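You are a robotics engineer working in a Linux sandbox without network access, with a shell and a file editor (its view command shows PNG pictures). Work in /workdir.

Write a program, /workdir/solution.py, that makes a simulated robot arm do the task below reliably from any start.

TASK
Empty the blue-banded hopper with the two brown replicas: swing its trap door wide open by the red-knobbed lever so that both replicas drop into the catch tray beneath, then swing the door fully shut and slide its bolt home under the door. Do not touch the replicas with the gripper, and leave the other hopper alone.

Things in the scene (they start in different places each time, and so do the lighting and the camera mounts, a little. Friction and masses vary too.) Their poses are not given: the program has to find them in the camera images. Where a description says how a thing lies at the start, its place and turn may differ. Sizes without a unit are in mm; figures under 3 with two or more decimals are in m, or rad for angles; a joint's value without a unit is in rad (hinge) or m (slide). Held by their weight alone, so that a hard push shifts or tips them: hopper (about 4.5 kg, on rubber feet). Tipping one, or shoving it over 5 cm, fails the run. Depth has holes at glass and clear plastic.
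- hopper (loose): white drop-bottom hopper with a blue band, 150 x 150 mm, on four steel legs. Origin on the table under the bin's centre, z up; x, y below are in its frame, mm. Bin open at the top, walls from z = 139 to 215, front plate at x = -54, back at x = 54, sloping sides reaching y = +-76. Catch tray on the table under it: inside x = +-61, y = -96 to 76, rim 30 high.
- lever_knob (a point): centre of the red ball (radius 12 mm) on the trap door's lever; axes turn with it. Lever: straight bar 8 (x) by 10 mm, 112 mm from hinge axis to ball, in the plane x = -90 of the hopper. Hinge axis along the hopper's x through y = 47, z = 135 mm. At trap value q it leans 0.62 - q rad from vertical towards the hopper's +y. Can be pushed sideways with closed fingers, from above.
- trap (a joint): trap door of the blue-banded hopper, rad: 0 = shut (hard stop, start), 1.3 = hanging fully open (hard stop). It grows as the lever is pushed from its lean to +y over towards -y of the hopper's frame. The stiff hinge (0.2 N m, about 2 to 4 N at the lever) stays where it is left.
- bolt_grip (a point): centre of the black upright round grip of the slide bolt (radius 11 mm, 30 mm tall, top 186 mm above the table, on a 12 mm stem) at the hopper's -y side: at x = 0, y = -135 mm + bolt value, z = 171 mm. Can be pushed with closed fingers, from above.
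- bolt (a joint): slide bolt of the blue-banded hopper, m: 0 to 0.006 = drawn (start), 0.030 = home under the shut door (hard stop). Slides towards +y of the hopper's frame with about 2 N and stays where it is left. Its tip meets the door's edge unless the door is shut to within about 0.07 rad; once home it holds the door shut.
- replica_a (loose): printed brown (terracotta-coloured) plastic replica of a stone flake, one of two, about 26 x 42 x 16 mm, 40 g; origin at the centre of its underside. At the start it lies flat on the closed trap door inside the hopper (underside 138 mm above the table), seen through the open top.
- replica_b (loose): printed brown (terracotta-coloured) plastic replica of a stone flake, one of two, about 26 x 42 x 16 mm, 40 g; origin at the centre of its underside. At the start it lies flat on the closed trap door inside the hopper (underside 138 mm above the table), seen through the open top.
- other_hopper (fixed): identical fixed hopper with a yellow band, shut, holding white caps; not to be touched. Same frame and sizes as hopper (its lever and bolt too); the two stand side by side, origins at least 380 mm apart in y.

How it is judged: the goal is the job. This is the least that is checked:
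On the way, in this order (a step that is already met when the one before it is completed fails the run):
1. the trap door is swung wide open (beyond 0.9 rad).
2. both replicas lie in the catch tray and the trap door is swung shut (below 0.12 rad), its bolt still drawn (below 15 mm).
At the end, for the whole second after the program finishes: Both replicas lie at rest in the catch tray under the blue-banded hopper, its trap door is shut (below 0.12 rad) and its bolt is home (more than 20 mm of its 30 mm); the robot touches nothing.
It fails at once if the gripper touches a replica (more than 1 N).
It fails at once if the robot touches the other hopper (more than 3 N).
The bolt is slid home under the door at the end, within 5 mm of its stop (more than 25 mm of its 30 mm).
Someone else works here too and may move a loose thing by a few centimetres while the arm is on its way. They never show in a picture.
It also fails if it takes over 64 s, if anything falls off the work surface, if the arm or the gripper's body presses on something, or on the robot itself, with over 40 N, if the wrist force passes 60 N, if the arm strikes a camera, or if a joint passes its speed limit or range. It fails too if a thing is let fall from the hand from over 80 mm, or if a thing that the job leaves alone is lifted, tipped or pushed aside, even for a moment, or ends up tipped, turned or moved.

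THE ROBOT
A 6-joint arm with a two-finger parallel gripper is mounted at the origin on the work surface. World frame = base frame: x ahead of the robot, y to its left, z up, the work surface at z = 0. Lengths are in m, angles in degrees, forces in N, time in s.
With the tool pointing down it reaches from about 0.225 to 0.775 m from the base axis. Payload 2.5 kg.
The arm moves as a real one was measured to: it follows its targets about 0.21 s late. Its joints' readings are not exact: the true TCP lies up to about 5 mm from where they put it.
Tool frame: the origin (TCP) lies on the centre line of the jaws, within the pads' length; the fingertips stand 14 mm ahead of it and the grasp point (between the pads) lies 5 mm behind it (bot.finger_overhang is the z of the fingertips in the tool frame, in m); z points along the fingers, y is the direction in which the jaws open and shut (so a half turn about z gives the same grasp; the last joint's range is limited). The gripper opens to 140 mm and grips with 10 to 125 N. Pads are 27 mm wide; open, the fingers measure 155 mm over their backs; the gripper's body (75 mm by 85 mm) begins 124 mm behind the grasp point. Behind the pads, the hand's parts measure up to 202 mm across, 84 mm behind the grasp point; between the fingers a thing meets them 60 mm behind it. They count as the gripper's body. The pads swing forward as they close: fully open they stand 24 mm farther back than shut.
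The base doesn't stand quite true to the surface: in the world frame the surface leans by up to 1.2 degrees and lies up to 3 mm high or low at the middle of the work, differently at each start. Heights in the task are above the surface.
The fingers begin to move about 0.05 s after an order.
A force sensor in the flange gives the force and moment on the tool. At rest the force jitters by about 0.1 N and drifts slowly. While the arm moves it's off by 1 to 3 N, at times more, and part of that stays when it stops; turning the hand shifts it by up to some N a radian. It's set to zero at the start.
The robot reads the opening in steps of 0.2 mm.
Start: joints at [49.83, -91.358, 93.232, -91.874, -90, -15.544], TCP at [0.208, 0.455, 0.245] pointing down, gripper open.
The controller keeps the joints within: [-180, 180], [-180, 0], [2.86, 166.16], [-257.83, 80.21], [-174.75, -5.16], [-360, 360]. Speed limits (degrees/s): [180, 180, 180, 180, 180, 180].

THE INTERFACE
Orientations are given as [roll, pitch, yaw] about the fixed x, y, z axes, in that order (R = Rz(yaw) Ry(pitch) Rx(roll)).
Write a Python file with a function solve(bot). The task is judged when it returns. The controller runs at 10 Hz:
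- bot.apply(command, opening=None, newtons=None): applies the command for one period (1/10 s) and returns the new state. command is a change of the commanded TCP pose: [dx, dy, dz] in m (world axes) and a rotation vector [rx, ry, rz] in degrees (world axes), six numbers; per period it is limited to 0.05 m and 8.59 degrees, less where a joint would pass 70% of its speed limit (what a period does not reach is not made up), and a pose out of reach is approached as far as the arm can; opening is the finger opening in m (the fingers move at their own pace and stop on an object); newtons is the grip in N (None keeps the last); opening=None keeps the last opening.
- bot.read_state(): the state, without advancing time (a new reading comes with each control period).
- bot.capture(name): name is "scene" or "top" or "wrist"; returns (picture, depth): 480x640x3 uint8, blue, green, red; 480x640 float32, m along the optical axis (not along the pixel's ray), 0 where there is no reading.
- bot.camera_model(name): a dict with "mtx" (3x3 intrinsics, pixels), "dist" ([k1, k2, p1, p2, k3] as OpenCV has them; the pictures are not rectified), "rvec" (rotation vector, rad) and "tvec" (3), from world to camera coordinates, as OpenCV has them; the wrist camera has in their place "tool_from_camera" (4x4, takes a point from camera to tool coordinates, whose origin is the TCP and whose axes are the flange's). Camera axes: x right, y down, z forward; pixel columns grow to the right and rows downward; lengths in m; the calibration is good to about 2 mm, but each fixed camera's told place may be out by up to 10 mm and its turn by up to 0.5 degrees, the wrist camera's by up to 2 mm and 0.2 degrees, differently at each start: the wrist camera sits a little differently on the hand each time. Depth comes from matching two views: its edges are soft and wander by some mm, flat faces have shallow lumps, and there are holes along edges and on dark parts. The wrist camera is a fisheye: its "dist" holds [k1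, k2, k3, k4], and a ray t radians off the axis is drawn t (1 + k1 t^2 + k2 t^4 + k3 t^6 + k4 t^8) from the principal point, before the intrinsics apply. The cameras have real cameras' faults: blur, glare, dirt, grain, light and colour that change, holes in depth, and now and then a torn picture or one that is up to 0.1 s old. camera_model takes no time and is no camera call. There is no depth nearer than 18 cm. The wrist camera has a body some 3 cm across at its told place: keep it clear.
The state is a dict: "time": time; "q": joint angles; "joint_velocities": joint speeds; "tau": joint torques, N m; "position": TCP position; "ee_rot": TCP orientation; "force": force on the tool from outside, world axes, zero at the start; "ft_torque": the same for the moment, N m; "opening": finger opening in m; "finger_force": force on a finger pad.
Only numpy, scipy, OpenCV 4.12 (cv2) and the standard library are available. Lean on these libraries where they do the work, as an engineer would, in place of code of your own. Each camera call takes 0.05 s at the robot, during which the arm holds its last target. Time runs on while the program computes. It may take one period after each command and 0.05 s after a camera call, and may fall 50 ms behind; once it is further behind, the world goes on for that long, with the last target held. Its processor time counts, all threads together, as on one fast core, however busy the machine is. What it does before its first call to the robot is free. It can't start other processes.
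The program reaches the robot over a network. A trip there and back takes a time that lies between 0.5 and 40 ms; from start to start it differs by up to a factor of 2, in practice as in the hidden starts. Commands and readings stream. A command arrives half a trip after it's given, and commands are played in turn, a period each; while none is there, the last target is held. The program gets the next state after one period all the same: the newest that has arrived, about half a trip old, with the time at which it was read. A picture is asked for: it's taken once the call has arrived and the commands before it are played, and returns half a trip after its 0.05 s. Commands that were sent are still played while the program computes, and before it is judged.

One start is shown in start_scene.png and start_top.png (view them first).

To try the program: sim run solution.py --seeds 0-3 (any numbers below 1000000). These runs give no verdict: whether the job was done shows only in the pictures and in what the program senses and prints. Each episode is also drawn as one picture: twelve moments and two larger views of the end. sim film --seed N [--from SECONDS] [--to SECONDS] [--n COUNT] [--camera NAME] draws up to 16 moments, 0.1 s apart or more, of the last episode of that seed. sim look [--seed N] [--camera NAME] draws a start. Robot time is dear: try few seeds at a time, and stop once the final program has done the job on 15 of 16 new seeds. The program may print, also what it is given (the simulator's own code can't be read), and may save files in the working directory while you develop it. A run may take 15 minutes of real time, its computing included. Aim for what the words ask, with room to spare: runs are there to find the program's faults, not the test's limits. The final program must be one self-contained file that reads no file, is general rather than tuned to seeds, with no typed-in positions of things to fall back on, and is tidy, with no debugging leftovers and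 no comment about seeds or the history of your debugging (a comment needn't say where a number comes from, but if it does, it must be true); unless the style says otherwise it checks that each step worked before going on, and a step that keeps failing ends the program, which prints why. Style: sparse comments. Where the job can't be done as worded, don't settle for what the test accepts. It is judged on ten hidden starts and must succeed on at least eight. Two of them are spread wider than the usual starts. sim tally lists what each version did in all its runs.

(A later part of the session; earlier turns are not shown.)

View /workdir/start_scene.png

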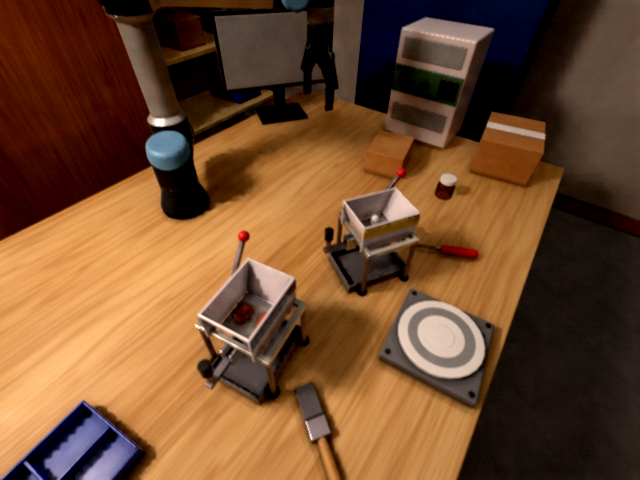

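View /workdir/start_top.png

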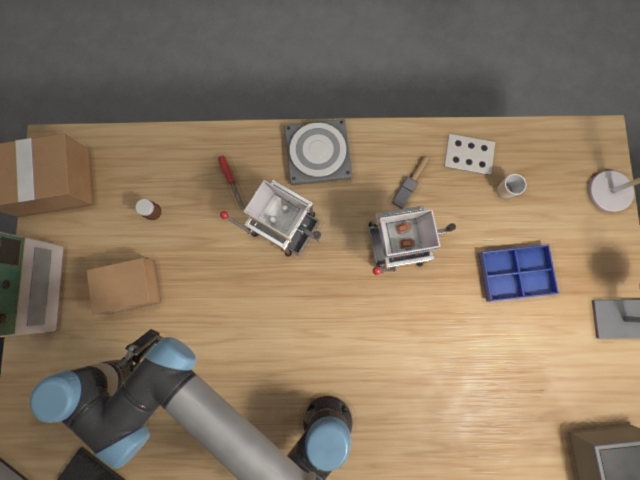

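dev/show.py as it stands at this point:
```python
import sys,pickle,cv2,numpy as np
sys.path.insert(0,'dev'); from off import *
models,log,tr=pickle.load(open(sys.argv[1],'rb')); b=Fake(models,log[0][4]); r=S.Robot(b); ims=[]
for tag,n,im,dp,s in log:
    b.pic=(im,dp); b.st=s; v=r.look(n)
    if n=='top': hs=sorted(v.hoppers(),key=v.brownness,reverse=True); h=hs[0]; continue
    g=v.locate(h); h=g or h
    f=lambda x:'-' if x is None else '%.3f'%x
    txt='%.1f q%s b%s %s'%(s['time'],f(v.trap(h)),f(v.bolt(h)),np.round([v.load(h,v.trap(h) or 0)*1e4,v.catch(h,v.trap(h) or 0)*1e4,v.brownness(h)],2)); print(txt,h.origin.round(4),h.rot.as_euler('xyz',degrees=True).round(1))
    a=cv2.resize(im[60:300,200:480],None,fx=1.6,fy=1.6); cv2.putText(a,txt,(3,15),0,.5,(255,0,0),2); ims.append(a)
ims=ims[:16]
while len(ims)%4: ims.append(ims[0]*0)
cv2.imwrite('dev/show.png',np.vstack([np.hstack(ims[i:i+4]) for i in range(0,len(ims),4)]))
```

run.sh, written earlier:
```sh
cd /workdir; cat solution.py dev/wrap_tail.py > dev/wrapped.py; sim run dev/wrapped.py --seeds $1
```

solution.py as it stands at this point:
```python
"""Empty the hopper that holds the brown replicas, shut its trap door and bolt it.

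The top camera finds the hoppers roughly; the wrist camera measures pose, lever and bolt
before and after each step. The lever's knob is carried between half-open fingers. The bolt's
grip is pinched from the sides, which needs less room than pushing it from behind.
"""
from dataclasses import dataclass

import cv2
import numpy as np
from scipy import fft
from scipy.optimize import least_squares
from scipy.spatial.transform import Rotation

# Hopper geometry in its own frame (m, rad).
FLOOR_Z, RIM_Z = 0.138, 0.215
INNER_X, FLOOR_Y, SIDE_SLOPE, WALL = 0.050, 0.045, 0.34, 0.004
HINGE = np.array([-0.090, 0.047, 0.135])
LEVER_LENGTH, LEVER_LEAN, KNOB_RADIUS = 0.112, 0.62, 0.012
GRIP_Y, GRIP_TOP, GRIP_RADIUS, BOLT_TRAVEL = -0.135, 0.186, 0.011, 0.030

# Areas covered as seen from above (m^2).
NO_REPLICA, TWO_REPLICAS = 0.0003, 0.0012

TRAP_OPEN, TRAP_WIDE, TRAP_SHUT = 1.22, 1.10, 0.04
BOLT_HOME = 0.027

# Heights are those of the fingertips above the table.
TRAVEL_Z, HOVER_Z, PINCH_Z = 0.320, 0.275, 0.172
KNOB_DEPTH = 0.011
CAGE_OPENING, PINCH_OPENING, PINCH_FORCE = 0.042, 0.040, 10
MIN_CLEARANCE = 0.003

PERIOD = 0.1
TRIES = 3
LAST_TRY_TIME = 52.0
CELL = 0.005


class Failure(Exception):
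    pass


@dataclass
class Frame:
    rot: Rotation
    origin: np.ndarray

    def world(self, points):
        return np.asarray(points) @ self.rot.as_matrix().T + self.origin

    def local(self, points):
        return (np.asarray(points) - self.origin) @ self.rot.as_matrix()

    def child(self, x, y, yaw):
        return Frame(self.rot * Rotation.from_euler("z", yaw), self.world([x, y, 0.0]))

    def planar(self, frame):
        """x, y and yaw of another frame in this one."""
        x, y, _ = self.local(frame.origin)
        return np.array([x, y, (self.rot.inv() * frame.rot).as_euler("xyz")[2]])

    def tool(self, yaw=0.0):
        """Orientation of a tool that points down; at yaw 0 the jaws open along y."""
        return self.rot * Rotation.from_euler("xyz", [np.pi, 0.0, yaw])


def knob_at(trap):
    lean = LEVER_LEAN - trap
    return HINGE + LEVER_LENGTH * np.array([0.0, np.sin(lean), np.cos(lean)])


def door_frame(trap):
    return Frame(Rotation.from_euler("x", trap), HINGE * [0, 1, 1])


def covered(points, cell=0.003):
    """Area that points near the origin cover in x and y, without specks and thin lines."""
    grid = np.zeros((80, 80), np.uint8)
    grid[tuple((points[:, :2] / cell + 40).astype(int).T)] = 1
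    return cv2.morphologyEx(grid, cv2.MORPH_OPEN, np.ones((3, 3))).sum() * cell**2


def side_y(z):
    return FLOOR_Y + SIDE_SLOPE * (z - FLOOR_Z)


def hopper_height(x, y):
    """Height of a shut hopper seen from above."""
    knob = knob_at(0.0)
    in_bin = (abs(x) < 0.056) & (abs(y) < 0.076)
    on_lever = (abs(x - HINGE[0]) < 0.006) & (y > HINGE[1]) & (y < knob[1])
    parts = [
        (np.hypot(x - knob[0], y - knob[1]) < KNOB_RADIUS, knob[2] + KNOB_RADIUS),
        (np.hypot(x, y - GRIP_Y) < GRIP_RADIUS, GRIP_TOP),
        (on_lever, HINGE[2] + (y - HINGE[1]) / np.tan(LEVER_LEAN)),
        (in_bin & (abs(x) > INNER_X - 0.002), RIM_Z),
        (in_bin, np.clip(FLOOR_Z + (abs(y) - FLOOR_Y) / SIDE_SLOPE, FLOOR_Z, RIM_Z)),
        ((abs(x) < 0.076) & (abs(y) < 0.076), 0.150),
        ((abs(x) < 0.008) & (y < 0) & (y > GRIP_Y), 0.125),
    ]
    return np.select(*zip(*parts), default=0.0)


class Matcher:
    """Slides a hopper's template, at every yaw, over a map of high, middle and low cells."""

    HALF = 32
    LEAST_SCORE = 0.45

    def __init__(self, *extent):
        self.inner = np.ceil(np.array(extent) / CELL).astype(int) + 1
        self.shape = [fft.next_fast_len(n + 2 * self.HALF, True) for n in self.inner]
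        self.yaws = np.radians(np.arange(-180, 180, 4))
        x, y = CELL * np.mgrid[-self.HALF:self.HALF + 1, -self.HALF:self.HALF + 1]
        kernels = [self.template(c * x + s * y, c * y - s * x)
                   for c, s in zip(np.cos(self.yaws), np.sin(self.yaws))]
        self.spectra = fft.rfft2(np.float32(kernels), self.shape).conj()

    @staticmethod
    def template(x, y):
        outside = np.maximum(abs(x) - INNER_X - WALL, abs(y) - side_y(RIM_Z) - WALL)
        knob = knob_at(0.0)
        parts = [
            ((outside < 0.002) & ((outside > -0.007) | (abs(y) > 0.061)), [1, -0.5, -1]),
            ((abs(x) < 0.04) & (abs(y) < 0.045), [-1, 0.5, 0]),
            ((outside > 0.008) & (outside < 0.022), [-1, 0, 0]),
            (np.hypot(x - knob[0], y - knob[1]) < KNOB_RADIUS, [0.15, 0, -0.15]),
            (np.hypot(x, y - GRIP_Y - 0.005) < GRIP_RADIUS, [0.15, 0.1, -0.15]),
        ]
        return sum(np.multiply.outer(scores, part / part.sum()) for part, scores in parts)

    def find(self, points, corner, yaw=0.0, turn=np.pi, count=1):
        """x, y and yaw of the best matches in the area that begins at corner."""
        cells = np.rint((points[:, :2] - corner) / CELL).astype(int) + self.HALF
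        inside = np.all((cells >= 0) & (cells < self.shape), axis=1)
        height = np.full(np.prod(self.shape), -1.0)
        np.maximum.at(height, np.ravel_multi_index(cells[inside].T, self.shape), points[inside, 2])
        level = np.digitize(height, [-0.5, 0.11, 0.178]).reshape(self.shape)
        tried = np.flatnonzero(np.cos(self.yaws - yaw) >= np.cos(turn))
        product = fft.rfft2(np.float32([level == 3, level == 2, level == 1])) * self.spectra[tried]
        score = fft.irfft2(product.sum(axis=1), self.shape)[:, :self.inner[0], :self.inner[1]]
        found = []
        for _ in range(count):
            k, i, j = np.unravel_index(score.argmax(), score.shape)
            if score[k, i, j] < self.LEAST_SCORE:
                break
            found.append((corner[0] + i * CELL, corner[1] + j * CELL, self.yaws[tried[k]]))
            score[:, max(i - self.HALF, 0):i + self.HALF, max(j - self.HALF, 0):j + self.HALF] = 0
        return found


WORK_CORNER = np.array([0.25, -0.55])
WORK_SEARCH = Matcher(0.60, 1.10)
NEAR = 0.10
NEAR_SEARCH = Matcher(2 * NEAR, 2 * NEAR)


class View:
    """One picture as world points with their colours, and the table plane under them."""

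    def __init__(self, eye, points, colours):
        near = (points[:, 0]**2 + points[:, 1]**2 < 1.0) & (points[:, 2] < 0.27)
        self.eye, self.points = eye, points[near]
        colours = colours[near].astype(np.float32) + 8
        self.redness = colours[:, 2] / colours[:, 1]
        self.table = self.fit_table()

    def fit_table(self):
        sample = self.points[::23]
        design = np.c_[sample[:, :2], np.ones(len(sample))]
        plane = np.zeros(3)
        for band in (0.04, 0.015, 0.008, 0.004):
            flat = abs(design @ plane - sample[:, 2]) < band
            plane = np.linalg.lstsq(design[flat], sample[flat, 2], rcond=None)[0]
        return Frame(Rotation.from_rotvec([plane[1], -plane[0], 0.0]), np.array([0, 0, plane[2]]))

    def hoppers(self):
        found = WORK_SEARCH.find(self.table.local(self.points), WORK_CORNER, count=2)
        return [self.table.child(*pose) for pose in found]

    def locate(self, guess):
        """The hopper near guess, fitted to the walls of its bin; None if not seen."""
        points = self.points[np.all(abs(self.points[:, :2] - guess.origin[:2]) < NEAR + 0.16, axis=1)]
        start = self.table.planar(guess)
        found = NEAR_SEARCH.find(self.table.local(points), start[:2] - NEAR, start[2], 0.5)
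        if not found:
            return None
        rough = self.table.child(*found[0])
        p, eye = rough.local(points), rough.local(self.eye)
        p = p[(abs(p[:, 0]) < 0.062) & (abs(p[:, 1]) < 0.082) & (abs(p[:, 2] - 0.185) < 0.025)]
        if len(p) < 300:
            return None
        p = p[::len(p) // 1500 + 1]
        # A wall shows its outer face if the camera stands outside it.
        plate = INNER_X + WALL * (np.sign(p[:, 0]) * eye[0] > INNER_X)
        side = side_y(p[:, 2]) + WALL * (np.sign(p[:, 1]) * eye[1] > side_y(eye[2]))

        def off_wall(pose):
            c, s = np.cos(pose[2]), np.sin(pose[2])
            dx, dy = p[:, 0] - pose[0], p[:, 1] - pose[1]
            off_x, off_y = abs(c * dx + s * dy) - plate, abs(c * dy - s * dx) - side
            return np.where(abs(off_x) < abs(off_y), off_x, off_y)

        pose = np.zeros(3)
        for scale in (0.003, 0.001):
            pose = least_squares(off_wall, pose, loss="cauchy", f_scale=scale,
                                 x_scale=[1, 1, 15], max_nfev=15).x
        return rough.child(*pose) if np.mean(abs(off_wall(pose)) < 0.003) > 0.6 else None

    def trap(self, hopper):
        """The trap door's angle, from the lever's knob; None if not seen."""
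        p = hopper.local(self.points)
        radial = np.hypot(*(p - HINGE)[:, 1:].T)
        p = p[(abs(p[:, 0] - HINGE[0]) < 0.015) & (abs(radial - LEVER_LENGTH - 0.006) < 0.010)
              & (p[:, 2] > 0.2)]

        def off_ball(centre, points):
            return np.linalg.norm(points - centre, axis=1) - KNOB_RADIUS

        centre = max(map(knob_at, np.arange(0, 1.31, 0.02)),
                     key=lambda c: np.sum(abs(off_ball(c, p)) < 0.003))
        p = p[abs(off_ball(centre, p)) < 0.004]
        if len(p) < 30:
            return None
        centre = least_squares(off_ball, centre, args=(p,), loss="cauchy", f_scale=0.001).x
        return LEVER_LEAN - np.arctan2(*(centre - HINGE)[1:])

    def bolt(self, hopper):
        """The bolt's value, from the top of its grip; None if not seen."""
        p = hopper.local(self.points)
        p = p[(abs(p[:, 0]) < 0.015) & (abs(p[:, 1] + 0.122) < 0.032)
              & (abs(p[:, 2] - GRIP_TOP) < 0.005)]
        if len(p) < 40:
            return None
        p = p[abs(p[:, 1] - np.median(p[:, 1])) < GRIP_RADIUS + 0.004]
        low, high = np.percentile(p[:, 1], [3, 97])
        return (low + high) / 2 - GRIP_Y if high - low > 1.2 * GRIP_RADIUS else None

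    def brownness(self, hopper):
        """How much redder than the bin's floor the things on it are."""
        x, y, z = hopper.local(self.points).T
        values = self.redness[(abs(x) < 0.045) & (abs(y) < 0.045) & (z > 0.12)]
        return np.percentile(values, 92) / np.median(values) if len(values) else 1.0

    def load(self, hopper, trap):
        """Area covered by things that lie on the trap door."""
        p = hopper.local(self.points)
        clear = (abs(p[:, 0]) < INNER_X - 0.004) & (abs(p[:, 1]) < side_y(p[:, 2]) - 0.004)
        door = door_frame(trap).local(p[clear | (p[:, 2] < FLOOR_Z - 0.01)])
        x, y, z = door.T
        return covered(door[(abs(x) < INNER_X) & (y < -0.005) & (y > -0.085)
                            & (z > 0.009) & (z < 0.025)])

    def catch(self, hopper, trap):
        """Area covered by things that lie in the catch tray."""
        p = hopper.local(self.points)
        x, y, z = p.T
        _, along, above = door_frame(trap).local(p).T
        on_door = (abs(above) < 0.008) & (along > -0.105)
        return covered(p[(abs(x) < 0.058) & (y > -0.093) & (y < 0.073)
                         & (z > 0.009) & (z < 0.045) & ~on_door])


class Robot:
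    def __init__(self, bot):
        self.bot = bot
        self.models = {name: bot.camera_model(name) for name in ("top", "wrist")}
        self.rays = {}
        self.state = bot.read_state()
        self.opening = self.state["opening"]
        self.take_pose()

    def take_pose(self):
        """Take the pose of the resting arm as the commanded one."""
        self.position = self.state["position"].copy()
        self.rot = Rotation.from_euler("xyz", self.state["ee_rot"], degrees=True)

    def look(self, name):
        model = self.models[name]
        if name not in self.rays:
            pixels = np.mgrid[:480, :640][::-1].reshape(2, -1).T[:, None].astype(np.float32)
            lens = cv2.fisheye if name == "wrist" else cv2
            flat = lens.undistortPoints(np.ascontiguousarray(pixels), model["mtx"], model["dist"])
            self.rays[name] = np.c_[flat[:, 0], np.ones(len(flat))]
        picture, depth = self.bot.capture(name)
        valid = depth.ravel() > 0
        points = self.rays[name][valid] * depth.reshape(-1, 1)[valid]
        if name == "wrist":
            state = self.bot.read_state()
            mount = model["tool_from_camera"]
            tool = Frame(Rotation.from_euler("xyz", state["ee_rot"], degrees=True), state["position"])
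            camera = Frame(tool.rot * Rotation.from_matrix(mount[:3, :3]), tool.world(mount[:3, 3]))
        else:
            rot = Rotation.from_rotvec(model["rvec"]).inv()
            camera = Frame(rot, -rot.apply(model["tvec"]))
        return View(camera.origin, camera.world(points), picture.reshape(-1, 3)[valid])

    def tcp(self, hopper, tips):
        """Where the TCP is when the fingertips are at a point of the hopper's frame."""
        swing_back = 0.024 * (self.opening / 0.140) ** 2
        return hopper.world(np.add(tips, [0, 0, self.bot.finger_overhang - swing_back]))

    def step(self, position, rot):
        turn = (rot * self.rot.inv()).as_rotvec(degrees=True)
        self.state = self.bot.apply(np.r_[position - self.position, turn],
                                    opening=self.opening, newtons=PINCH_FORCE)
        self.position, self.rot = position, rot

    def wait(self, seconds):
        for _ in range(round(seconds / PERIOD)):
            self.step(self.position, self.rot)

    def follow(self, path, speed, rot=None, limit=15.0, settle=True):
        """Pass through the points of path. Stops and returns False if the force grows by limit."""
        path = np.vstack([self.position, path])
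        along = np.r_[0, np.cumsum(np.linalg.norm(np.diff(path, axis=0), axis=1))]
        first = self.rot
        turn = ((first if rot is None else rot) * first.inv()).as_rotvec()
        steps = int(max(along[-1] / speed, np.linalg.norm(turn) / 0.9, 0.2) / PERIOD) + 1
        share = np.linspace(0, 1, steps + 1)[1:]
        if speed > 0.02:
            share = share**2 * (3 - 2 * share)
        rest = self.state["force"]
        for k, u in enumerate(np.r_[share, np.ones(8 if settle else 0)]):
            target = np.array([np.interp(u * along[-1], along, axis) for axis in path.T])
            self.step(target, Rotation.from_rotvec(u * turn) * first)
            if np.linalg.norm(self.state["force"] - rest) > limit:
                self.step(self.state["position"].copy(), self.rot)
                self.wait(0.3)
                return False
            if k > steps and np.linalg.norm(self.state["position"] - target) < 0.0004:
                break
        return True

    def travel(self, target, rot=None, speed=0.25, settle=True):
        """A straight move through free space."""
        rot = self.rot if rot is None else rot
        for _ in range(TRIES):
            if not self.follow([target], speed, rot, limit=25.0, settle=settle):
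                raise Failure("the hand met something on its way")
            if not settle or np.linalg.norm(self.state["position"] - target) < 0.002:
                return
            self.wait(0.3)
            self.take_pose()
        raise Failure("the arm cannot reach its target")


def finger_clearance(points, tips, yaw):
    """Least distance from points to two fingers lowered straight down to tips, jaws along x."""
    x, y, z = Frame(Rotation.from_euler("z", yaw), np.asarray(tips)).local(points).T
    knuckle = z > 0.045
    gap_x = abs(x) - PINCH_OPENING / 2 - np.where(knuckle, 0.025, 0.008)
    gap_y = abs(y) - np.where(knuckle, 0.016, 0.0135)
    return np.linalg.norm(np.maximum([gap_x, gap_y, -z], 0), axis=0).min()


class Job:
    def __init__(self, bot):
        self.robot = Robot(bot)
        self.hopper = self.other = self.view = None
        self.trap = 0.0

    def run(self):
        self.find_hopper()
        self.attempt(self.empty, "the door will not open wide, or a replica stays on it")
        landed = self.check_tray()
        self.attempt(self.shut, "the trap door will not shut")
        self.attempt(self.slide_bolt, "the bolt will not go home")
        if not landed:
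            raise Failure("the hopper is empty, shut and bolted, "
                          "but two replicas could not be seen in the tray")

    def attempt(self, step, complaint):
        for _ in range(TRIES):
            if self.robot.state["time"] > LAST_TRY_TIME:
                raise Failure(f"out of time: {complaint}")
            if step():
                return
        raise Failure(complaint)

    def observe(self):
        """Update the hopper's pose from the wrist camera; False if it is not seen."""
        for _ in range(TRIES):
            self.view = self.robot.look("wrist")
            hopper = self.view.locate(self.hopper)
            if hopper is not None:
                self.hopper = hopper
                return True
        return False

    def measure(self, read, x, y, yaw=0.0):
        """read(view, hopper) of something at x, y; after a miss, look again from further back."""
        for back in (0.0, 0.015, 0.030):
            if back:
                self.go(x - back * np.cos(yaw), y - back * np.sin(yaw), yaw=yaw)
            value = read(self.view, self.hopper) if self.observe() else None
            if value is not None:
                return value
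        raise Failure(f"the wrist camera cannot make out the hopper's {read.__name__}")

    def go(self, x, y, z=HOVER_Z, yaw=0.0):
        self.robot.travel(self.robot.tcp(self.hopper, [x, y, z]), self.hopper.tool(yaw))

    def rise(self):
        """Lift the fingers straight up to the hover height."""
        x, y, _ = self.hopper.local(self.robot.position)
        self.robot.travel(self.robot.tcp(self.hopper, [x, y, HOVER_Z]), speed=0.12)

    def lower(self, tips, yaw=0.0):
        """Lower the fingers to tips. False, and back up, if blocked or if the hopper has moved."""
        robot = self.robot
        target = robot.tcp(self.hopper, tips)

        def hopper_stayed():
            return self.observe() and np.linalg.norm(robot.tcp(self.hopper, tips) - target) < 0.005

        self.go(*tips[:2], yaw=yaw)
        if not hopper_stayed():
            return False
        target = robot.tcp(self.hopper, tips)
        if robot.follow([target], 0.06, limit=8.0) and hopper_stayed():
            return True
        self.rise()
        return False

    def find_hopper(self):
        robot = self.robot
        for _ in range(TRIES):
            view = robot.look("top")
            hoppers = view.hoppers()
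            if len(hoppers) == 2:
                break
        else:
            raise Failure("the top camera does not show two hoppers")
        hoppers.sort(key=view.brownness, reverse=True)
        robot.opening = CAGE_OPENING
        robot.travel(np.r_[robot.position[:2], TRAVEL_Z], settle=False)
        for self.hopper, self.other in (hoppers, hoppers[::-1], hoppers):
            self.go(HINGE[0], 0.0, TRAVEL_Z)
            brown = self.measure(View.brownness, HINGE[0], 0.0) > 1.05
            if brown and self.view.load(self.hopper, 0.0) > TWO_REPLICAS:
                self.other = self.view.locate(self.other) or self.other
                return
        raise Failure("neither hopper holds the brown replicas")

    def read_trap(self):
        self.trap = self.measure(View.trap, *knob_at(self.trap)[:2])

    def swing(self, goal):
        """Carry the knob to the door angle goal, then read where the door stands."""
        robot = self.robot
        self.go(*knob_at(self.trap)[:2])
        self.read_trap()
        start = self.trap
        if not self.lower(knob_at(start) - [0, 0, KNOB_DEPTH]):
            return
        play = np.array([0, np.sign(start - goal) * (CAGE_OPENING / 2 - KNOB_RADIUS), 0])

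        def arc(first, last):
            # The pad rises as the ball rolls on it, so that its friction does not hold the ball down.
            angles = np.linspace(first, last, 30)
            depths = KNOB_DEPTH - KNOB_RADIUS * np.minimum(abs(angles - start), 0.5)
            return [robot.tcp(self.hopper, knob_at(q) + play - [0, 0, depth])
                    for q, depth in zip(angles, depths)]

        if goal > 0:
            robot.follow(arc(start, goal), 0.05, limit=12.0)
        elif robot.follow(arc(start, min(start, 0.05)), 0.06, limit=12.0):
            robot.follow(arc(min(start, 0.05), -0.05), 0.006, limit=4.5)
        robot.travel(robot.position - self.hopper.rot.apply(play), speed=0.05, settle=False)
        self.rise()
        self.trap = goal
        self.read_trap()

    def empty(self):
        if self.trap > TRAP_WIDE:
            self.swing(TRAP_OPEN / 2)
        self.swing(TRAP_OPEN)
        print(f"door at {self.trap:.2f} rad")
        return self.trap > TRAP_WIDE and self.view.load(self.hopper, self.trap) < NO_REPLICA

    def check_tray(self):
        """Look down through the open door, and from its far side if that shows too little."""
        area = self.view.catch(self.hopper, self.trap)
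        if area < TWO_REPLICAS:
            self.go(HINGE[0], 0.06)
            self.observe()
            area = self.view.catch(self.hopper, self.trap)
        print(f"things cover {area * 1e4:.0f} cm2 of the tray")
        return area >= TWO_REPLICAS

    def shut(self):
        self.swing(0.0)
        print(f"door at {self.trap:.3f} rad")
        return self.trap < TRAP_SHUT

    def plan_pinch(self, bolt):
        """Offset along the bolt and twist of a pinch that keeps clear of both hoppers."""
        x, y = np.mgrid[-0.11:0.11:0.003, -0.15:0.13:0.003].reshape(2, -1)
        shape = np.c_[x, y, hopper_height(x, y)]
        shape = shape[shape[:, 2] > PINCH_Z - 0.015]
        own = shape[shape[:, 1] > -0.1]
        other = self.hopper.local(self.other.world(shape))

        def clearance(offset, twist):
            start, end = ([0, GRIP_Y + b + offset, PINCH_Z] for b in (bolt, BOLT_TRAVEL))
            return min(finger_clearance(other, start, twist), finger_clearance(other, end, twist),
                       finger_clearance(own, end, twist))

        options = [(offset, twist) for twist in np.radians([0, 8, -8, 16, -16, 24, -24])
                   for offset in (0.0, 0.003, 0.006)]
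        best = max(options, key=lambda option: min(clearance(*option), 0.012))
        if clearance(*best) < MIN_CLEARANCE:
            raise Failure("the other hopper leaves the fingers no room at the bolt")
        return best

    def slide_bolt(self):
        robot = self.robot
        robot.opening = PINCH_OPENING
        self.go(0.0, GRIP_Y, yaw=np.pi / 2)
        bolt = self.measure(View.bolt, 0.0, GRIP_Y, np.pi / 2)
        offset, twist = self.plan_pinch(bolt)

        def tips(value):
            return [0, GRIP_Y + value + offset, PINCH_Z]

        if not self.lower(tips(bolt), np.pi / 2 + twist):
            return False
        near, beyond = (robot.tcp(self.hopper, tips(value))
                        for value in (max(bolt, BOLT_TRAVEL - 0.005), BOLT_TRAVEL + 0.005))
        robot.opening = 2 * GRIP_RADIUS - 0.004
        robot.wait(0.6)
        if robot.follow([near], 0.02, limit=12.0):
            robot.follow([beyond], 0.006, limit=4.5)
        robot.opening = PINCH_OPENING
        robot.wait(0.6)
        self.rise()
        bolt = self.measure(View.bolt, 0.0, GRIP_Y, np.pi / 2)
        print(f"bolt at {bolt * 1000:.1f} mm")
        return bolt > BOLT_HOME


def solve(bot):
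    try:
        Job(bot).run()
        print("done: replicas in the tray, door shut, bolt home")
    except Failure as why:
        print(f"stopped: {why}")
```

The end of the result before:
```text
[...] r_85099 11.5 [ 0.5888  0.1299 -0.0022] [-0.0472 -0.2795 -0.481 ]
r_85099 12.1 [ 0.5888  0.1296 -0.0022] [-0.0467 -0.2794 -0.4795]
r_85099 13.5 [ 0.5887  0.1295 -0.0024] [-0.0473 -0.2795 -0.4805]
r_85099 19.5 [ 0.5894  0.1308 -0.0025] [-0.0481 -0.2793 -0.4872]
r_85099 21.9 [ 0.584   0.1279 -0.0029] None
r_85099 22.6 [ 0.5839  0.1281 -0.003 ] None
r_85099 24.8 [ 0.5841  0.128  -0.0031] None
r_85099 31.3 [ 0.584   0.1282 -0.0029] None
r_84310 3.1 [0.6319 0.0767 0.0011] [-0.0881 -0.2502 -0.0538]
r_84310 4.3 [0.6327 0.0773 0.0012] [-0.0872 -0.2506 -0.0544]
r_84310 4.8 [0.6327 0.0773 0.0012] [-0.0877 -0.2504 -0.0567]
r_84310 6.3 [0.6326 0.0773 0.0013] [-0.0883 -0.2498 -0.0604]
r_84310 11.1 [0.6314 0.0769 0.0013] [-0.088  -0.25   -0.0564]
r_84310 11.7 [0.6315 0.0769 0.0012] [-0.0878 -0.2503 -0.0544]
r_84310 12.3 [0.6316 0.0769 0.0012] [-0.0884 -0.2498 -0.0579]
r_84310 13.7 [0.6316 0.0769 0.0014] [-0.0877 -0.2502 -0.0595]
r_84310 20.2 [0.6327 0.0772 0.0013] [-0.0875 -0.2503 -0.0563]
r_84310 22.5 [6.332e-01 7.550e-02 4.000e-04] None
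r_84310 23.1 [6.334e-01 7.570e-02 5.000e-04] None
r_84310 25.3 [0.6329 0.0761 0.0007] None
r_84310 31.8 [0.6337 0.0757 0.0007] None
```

```bash
cd /workdir; python3 - <<'E'
s=open('solution.py').read()
s=s.replace('''            if hopper is not None:
                self.hopper = hopper
''','''            if hopper is not None:
                shift = hopper.origin - self.hopper.origin
                if np.linalg.norm(shift) < ARM_ERROR:
                    # So small a shift is the arm's own error, which holds for both hoppers.
                    self.other = Frame(self.other.rot, self.other.origin + shift)
                self.hopper = hopper
''').replace("MIN_CLEARANCE = 0.003\n","MIN_CLEARANCE = 0.003\nARM_ERROR = 0.010\n")
open('solution.py','w').write(s)
E
sh dev/run.sh 2-7 | grep -v "ok=True peak=[0-6]\."
```

View /workdir/pics/part_0_136.png

```text
seed 2: ran (32.58 s, 0.38 s of it while the program computed)
  peaks (forces smoothed over 0.04 s; joint_speed as a share of its limit): {'wrist_N': 14.0, 'joint_speed': 0.54}
  printed:
       t=2.7 hopper shift 15.3 mm [ 0.557  0.127 -0.001]
    door at 1.22 rad
    things cover 17 cm2 of the tray
       t=16.4 v=0.060 ok=True peak=7.1 short=0.4 op=42.0
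       t=18.5 v=0.006 ok=False peak=10.2 short=3.4 op=42.0
    door at 0.002 rad
       bolt 5.7 plan (0.0, np.float64(0.0)) other at [-0.047 -0.294 -0.034]
       t=27.4 v=0.020 ok=True peak=7.2 short=1.0 op=21.2
       t=29.2 v=0.006 ok=False peak=8.6 short=4.5 op=21.2
    bolt at 30.2 mm
    done: replicas in the tray, door shut, bolt home
    /workdir/dev/data/r_2063.pkl
seed 3: ran (34.67 s, 0.54 s of it while the program computed)
  peaks (forces smoothed over 0.04 s; joint_speed as a share of its limit): {'wrist_N': 10.8, 'joint_speed': 0.45}
  printed:
       t=4.1 hopper shift 8.1 mm [ 0.534 -0.297 -0.001]
    door at 1.22 rad
    things cover 21 cm2 of the tray
       t=20.2 v=0.006 ok=False peak=6.6 short=3.2 op=42.0
    door at -0.001 rad
       bolt 4.3 plan (0.0, np.float64(0.0)) other at [-0.024  0.586 -0.175]
       t=31.2 v=0.006 ok=False peak=9.3 short=4.3 op=21.0
    bolt at 30.8 mm
    done: replicas in the tray, door shut, bolt home
    /workdir/dev/data/r_17984.pkl
seed 4: ran (32.55 s, 0.28 s of it while the program computed)
  peaks (forces smoothed over 0.04 s; joint_speed as a share of its limit): {'wrist_N': 12.82, 'joint_speed': 0.51}
  printed:
       t=3.0 hopper shift 16.1 mm [ 0.659  0.092 -0.003]
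    door at 1.23 rad
    things cover 17 cm2 of the tray
       t=16.6 v=0.060 ok=True peak=7.4 short=0.4 op=42.0
       t=18.5 v=0.006 ok=False peak=7.5 short=4.6 op=42.0
    door at 0.005 rad
       bolt 3.2 plan (0.0, np.float64(0.0)) other at [-0.053 -0.356  0.34 ]
       t=29.1 v=0.006 ok=False peak=6.4 short=4.6 op=21.2
    bolt at 29.9 mm
    done: replicas in the tray, door shut, bolt home
    /workdir/dev/data/r_31956.pkl
seed 5: ran (34.51 s, 0.39 s of it while the program computed)
  peaks (forces smoothed over 0.04 s; joint_speed as a share of its limit): {'wrist_N': 14.06, 'joint_speed': 0.47}
  printed:
       t=4.1 hopper shift 5.7 mm [ 0.539 -0.279 -0.006]
    door at 1.23 rad
    things cover 16 cm2 of the tray
       t=20.1 v=0.006 ok=False peak=8.2 short=2.9 op=42.0
    door at -0.002 rad
       t=23.6 hopper shift 4.1 mm [ 0.538 -0.274 -0.007]
       bolt 7.0 plan (0.0, np.float64(0.0)) other at [-0.024  0.59  -0.056]
       t=31.1 v=0.006 ok=False peak=9.8 short=3.6 op=21.2
    bolt at 30.8 mm
    done: replicas in the tray, door shut, bolt home
    /workdir/dev/data/r_53226.pkl
seed 6: ran (32.46 s, 0.23 s of it while the program computed)
  peaks (forces smoothed over 0.04 s; joint_speed as a share of its limit): {'wrist_N': 17.65, 'joint_speed': 0.54}
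  printed:
       t=2.4 hopper shift 6.2 mm [0.51  0.264 0.004]
    door at 1.23 rad
    things cover 22 cm2 of the tray
       t=15.9 v=0.060 ok=True peak=7.4 short=0.3 op=42.0
       t=18.2 v=0.006 ok=False peak=10.1 short=2.1 op=42.0
    door at 0.003 rad
       bolt 4.2 plan (0.0, np.float64(0.0)) other at [-0.005 -0.422  0.232]
       t=29.1 v=0.006 ok=False peak=9.1 short=3.8 op=21.0
    bolt at 30.1 mm
    done: replicas in the tray, door shut, bolt home
    /workdir/dev/data/r_80643.pkl
seed 7: ran (33.82 s, 0.25 s of it while the program computed)
  peaks (forces smoothed over 0.04 s; joint_speed as a share of its limit): {'wrist_N': 10.06, 'joint_speed': 0.49}
  printed:
       t=3.9 hopper shift 4.2 mm [ 0.668 -0.177 -0.001]
    door at 1.22 rad
    things cover 22 cm2 of the tray
       t=19.6 v=0.006 ok=False peak=7.9 short=3.7 op=42.0
    door at -0.001 rad
       bolt 4.1 plan (0.0, np.float64(0.0)) other at [-0.105  0.42   0.005]
       t=30.5 v=0.006 ok=False peak=8.2 short=4.2 op=21.0
    bolt at 30.5 mm
    done: replicas in the tray, door shut, bolt home
    /workdir/dev/data/r_95183.pkl
seed 2 drawn, picture: /workdir/pics/film_15_2.png
seed 3 drawn, picture: /workdir/pics/film_15_3.png
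seed 4 drawn, picture: /workdir/pics/film_15_4.png
seed 5 drawn, picture: /workdir/pics/film_15_5.png
seed 6 drawn, picture: /workdir/pics/film_15_6.png
seed 7 drawn, picture: /workdir/pics/film_15_7.png
6 run
```

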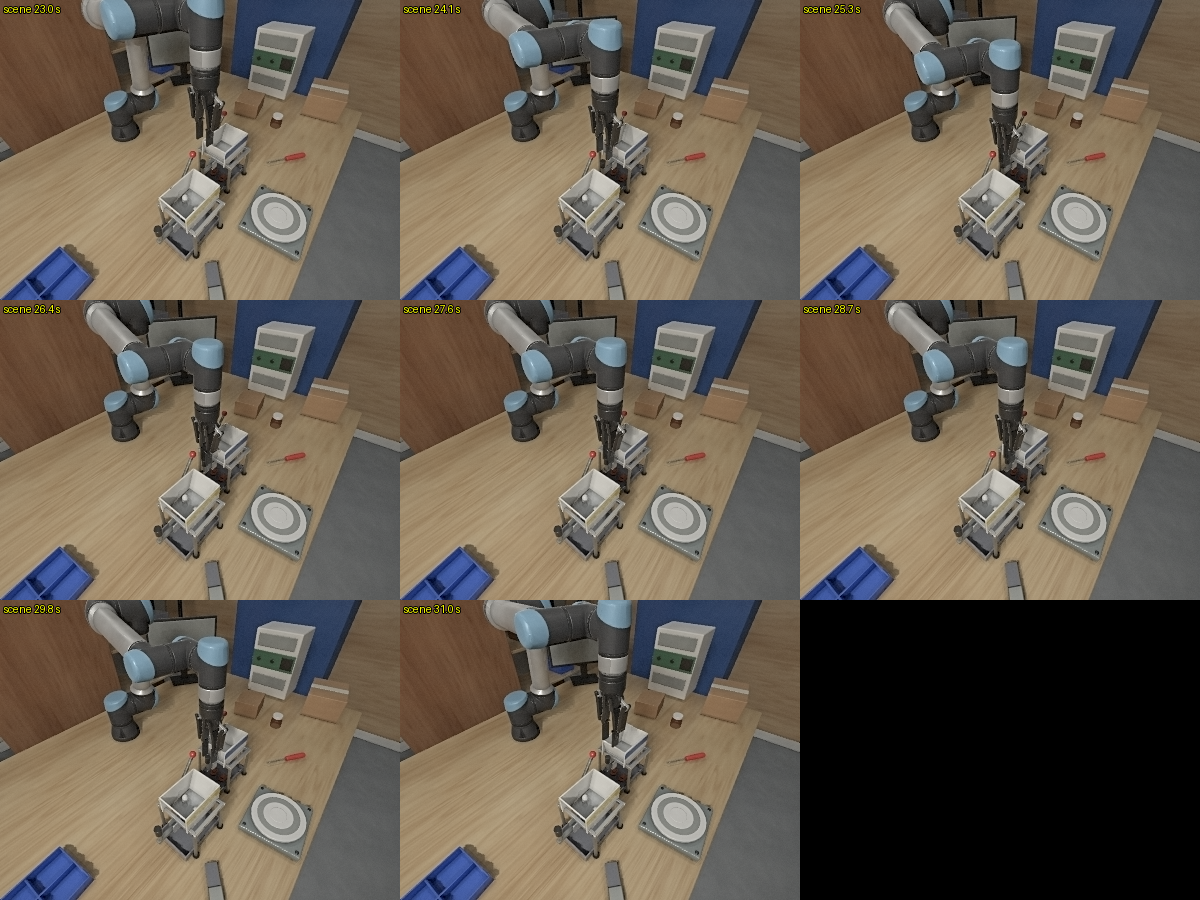

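```bash
cd /workdir; python3 - <<'E'
import pickle,numpy as np
m,l,tr=pickle.load(open('/workdir/dev/data/r_80643.pkl','rb'))
for c,k,s in tr:
    if 13<s['time']<19. or 24.3<s['time']<25.6 or 28<s['time']<29.6: print('%.2f'%s['time'],(s['position']*1000).round(1),s['force'].round(1),round(s['opening']*1000,1),round(s['finger_force'],1))
E
python3 dev/show.py dev/data/r_80643.pkl
```

```text
13.05 [422.2 249.8 232.8] [ 1.9 -2.2  0.2] 42.0 0.0
13.22 [422.2 249.9 232.6] [ 1.7 -2.1  0.3] 42.0 0.0
13.32 [422.2 250.1 232.5] [ 1.5 -2.8 -0.1] 42.0 0.0
13.42 [422.2 251.1 232.6] [ 1.3 -2.9  0. ] 42.0 0.0
13.52 [422.2 253.1 232.6] [ 1.5 -2.9 -0.4] 42.0 0.0
13.62 [422.2 256.1 233. ] [ 1.2 -3.2 -0.3] 42.0 0.0
13.72 [422.4 259.9 234.5] [ 1.6 -3.4 -0.7] 42.0 0.0
13.82 [422.6 263.9 237.1] [ 0.6 -6.1  1.6] 42.0 1.8
13.92 [422.9 268.9 240.5] [-0.5 -8.2  2.7] 42.0 2.5
14.02 [423.3 274.6 244.2] [-0.1 -8.4  3.9] 42.0 2.6
14.12 [423.8 281.3 247.8] [ 0.2 -7.7  4.8] 42.0 2.4
14.22 [424.2 288.6 251.2] [ 0.7 -6.1  3.6] 42.0 1.9
14.32 [424.7 296.5 254.3] [ 1.1 -5.7  2.8] 42.0 1.7
14.42 [425.1 304.8 256.7] [ 0.4 -5.5  2.3] 42.0 1.5
14.52 [425.5 313.5 258.2] [ 1.  -5.5  2.7] 42.0 1.4
14.62 [425.9 322.2 258.8] [ 0.9 -5.5  2.3] 42.0 1.3
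14.72 [426.4 331.  258.6] [ 1.7 -5.1  2. ] 42.0 1.2
14.82 [426.8 339.4 257.8] [ 0.5 -5.4  2.1] 42.0 1.1
14.92 [427.1 347.5 256.3] [ 0.7 -5.1  1.6] 42.0 1.1
15.02 [427.4 354.9 254.4] [ 0.9 -4.9  2.2] 42.0 1.0
15.12 [427.7 361.7 252.2] [ 1.6 -4.8  2.2] 42.0 1.0
15.22 [428.  367.6 249.9] [ 1.9 -4.7  2. ] 42.0 1.0
15.32 [428.1 372.6 247.7] [ 1.7 -4.9  1.7] 42.0 1.0
15.42 [428.3 376.7 245.6] [ 1.5 -4.1  1.9] 42.0 0.9
15.52 [428.4 379.7 243.9] [ 1.  -5.   2.3] 42.0 0.9
15.62 [428.5 381.7 242.8] [ 1.1 -4.4  1.6] 42.0 0.9
15.72 [428.5 382.7 242.3] [ 1.4 -3.5  1.8] 42.0 0.9
15.82 [428.5 383.1 242.1] [ 1.3 -3.8  1.4] 42.0 0.9
15.92 [428.5 383.3 242. ] [ 1.8 -4.3  1.5] 42.0 0.9
16.02 [428.6 383.3 241.9] [ 1.6 -4.6  1.6] 42.0 0.9
16.12 [428.6 383.5 241.8] [ 1.5 -4.5  1.9] 42.0 0.9
16.22 [428.6 383.9 241.6] [ 1.4 -4.6  2.1] 42.0 0.9
16.32 [428.6 384.4 241.3] [ 1.4 -4.6  1.6] 42.0 0.9
16.42 [428.6 384.8 241. ] [ 1.5 -4.8  1.6] 42.0 0.9
16.52 [428.6 385.3 240.7] [ 1.6 -4.8  2. ] 42.0 0.9
16.62 [428.6 385.8 240.4] [ 1.6 -4.7  1.3] 42.0 0.9
16.72 [428.7 386.3 240. ] [ 1.8 -5.   1.9] 42.0 0.9
16.82 [428.7 386.7 239.7] [ 1.6 -5.   1.5] 42.0 0.9
16.92 [428.7 387.2 239.4] [ 1.6 -4.9  1.7] 42.0 0.9
17.02 [428.7 387.7 239. ] [ 1.2 -5.   1.6] 42.0 0.9
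17.12 [428.7 388.2 238.7] [ 1.7 -4.6  1.9] 42.0 0.9
17.22 [428.8 388.7 238.3] [ 1.3 -4.7  1.5] 42.0 0.9
17.32 [428.8 389.1 238. ] [ 1.1 -4.3  1.4] 42.0 0.9
17.42 [428.8 389.6 237.6] [ 1.4 -4.3  1.4] 42.0 0.9
17.52 [428.8 390.1 237.3] [ 1.2 -4.3  1.8] 42.0 0.9
17.62 [428.9 390.6 237. ] [ 0.9 -4.3  1.4] 42.0 0.9
17.72 [428.9 391.  236.6] [ 0.8 -6.3  3.8] 42.0 2.1
17.82 [428.9 391.2 236.4] [-0.5 -8.   6.7] 42.0 3.5
17.92 [429.  391.5 236.3] [ -1.1 -10.    9.3] 42.0 4.8
18.02 [429.1 391.3 236.4] [-0.4 -8.6  6.7] 42.0 3.9
18.12 [429.  391.1 236.5] [ 0.1 -7.3  4.3] 42.0 2.8
18.22 [429.  391.  236.6] [ 0.1 -6.   3.8] 42.0 2.4
18.32 [429.  390.9 236.6] [-0.1 -5.7  3.4] 42.0 2.1
18.42 [428.9 390.3 236.6] [ 1.6 -2.4  0.8] 42.0 0.2
18.52 [428.8 388.1 236.4] [ 1.3 -2.3  0.3] 42.0 0.0
18.62 [428.6 385.4 236.5] [ 1.1 -2.  -0.2] 42.0 0.0
18.72 [428.5 383.6 238.5] [ 2.1 -2.7 -1. ] 42.0 0.0
18.82 [428.6 382.7 245.2] [ 1.6 -2.3 -0.6] 42.0 0.0
18.92 [428.9 382.4 256.9] [ 0.9 -2.9  0.3] 42.0 0.0
24.32 [506.  134.1 192.4] [-0.8  0.7  0.1] 40.0 0.0
24.42 [505.9 134.1 189.7] [-1.7 -0.2  0.6] 40.0 0.0
24.52 [505.9 134.1 188.3] [-1.2 -0.1  0.3] 40.0 0.0
24.62 [505.8 134.1 187.7] [-1.   0.5  0.3] 40.0 0.0
24.78 [505.8 134.1 187.4] [-1.6 -0.1  0.5] 34.0 0.0
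24.88 [505.1 134.2 187.4] [-11.1  -0.4   8.6] 21.0 11.7
24.98 [505.1 134.2 187.4] [-10.9  -0.6   8.6] 21.0 11.7
25.08 [505.1 134.2 187.4] [-10.8  -0.4   8.4] 21.0 11.7
25.18 [505.1 134.2 187.4] [-11.   -0.3   8.6] 21.0 11.7
25.28 [505.1 134.2 187.4] [-10.8  -0.7   8.6] 21.0 11.7
25.38 [505.1 134.2 187.4] [-10.7  -0.8   8.5] 21.0 11.7
25.48 [505.1 134.7 187.4] [-11.   -1.6   8.8] 21.0 11.7
25.58 [505.2 136.  187.4] [-11.4  -1.3   8.4] 21.0 11.7
28.08 [506.5 158.8 187.5] [-13.   -1.4   7.4] 21.0 11.7
28.18 [506.6 159.4 187.5] [-12.7  -1.6   7.4] 21.0 11.7
28.28 [506.6 160.  187.5] [-12.9  -1.6   7.1] 21.0 11.6
28.38 [506.6 160.6 187.5] [-12.5  -1.5   7.1] 21.0 11.6
28.48 [506.7 161.2 187.5] [-12.3  -1.3   6.8] 21.0 11.6
28.58 [506.7 161.4 187.5] [-13.   -5.    7.3] 21.0 11.7
28.68 [506.7 161.6 187.5] [-13.6  -8.1   7.5] 21.0 11.7
28.78 [506.7 161.8 187.5] [-13.5 -10.3   8.1] 21.0 11.7
28.88 [506.6 161.6 187.5] [-11.5  -8.4   6.4] 21.0 11.6
28.98 [506.4 161.4 187.5] [-9.1 -5.4  4.9] 21.0 11.4
29.08 [506.3 161.4 187.5] [-8.2 -4.8  4.3] 21.0 11.4
29.18 [506.5 161.5 187.6] [-1.8 -0.7 -0.6] 27.0 0.0
29.28 [506.7 161.7 187.5] [-1.2 -0.3 -0.2] 40.0 0.0
29.38 [506.7 161.6 187.5] [-1.2 -0.3  0. ] 40.0 0.0
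29.48 [506.7 161.7 187.5] [-1.2 -0.3  0.1] 40.0 0.0
29.58 [506.7 161.7 187.5] [-1.1 -0.3  0.2] 40.0 0.0
2.5 q0.005 b0.005 [21.96  0.    1.51] [0.5102 0.2643 0.0037] [ 0.3  0.7 -2.9]
3.7 q0.002 b0.005 [23.22  0.    1.48] [0.5106 0.2645 0.0034] [ 0.3  0.7 -2.5]
4.3 q0.003 b0.005 [23.4   0.    1.47] [0.5106 0.2644 0.0034] [ 0.3  0.7 -2.6]
5.8 q0.002 b0.005 [23.94  0.    1.5 ] [0.5104 0.2643 0.0036] [ 0.3  0.7 -2.7]
10.5 q1.230 b0.004 [ 0.   22.23  1.05] [0.5099 0.2641 0.0039] [ 0.3  0.7 -2.7]
11.1 q1.231 b0.005 [ 0.   19.98  1.04] [0.51   0.264  0.0039] [ 0.3  0.7 -2.7]
11.7 q1.230 b0.004 [ 0.   20.16  1.04] [0.5101 0.2641 0.0039] [ 0.2  0.7 -2.6]
13.1 q1.229 b0.004 [ 0.   21.6   1.04] [0.5098 0.264  0.0041] [ 0.3  0.7 -2.8]
19.6 q0.003 b0.003 [0.   0.   1.02] [0.5104 0.2644 0.0035] [ 0.3  0.7 -2.7]
21.9 q0.007 b0.004 [0.   0.   1.02] [0.5102 0.2647 0.0035] [ 0.1  0.7 -2.8]
22.5 q0.007 b0.003 [0.   0.   1.02] [0.5103 0.2651 0.0035] [ 0.1  0.7 -2.9]
24.7 q- b0.004 [0.   0.   1.02] [0.5102 0.2651 0.0037] [ 0.1  0.7 -2.6]
31.1 q0.006 b0.030 [0.   0.   1.02] [0.5103 0.265  0.0035] [ 0.1  0.7 -2.6]
```

```bash
cd /workdir; python3 - <<'E'
s=open('solution.py').read()
s=s.replace('''    def follow(self''','''    def give_way(self, rest, seconds):
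        """Drift with the force on the tool until it is back near rest."""
        for _ in range(round(seconds / PERIOD)):
            push = self.state["force"] - rest
            if np.linalg.norm(push) < 2.0:
                return
            self.step(self.position + 2e-5 * np.clip(push, -15, 15), self.rot)

    def follow(self''')
a=s.index('        near, beyond = '); b=s.index('        self.rise()\n        bolt =')
s=s[:a]+'''        rest = robot.state["force"]
        robot.opening = 2 * GRIP_RADIUS - 0.005
        robot.wait(0.4)
        if robot.state["opening"] > robot.opening + 0.002:
            robot.give_way(rest, 1.2)
            axis = self.hopper.rot.apply([0, 1, 0])
            held = robot.position
            if robot.follow([held + axis * max(BOLT_TRAVEL - bolt - 0.005, 0)], 0.02, limit=12.0):
                robot.follow([held + axis * (BOLT_TRAVEL - bolt + 0.006)], 0.006, limit=4.5)
        robot.opening = PINCH_OPENING
        robot.wait(0.5)
'''+s[b:]
s=s.replace('''
        def tips(value):
            return [0, GRIP_Y + value + offset, PINCH_Z]

        if not self.lower(tips(bolt), np.pi / 2 + twist):''','''        if not self.lower([0, GRIP_Y + bolt + offset, PINCH_Z], np.pi / 2 + twist):''')
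s=s.replace('''f"the wrist camera cannot make out the hopper's {read.__name__}"''','''f"the wrist camera gives no {read.__name__} reading of the hopper"''')
s=s.replace('''            # The pad rises as the ball rolls on it, so that its friction does not hold the ball down.
''','''            # The pad rises as the ball rolls on it, so that friction holds the ball down less.
''')
open('solution.py','w').write(s)
E
cat > dev/perturb.py <<'E'

_sw=Job.swing; _sb=Job.slide_bolt; _n=[0]
def _swing(self,g):
    self.hopper=self.hopper.child(*[(.035,.03,.15),(.04,-.03,-.15)][_n[0]%2]); _n[0]+=1; return _sw(self,g)
def _slide(self):
    if _n[0]<10: self.hopper=self.hopper.child(.02,.05,.1)
    _n[0]=10; return _sb(self)
Job.swing=_swing; Job.slide_bolt=_slide
_ld=View.load; _k=[0]
def _load(self,h,t):
    if t>1 and not _k[0]: _k[0]=1; return 0.001
    return _ld(self,h,t)
View.load=_load
_ct=View.catch; _c=[0]
def _catch(self,h,t):
    _c[0]+=1; return 0 if _c[0]==1 else _ct(self,h,t)
View.catch=_catch
E
cat solution.py dev/perturb.py dev/wrap_tail.py > dev/wrapped.py; sim run dev/wrapped.py --seeds 6
```

```text
seed 6: ran (49.57 s, 0.28 s of it while the program computed)
  peaks (forces smoothed over 0.04 s; joint_speed as a share of its limit): {'wrist_N': 13.89, 'joint_speed': 0.51}
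  printed:
       t=2.4 hopper shift 6.0 mm [0.51  0.264 0.004]
       t=3.8 hopper shift 45.6 mm [0.511 0.264 0.003]
       t=6.1 v=0.060 ok=True peak=1.1 short=0.2 op=42.0
       t=9.6 v=0.050 ok=True peak=5.4 short=0.3 op=42.0
    door at 1.23 rad
       t=11.8 hopper shift 50.1 mm [0.509 0.264 0.004]
       t=14.2 v=0.060 ok=True peak=1.3 short=0.2 op=42.0
       t=16.3 v=0.050 ok=True peak=7.3 short=0.4 op=42.0
       t=18.3 hopper shift 45.9 mm [0.511 0.264 0.004]
       t=20.3 v=0.060 ok=True peak=1.7 short=0.3 op=42.0
       t=22.3 v=0.050 ok=True peak=2.5 short=0.4 op=42.0
    door at 1.23 rad
    things cover 22 cm2 of the tray
       t=25.8 hopper shift 50.2 mm [0.509 0.264 0.004]
       t=28.1 v=0.060 ok=True peak=1.6 short=0.2 op=42.0
       t=31.0 v=0.060 ok=True peak=6.6 short=0.3 op=42.0
       t=33.3 v=0.006 ok=False peak=9.7 short=2.2 op=42.0
    door at 0.002 rad
       t=37.0 hopper shift 53.6 mm [0.51  0.265 0.003]
       bolt 3.8 plan (0.0, np.float64(0.0)) other at [-0.004 -0.422  0.237]
       t=41.0 v=0.060 ok=True peak=1.5 short=0.4 op=40.0
       t=44.3 v=0.020 ok=True peak=3.1 short=0.4 op=21.0
       t=46.2 v=0.006 ok=False peak=9.1 short=5.0 op=21.0
    bolt at 30.4 mm
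    done: replicas in the tray, door shut, bolt home
    /workdir/dev/data/r_30942.pkl
seed 6 drawn, picture: /workdir/pics/film_16_6.png
1 run
```

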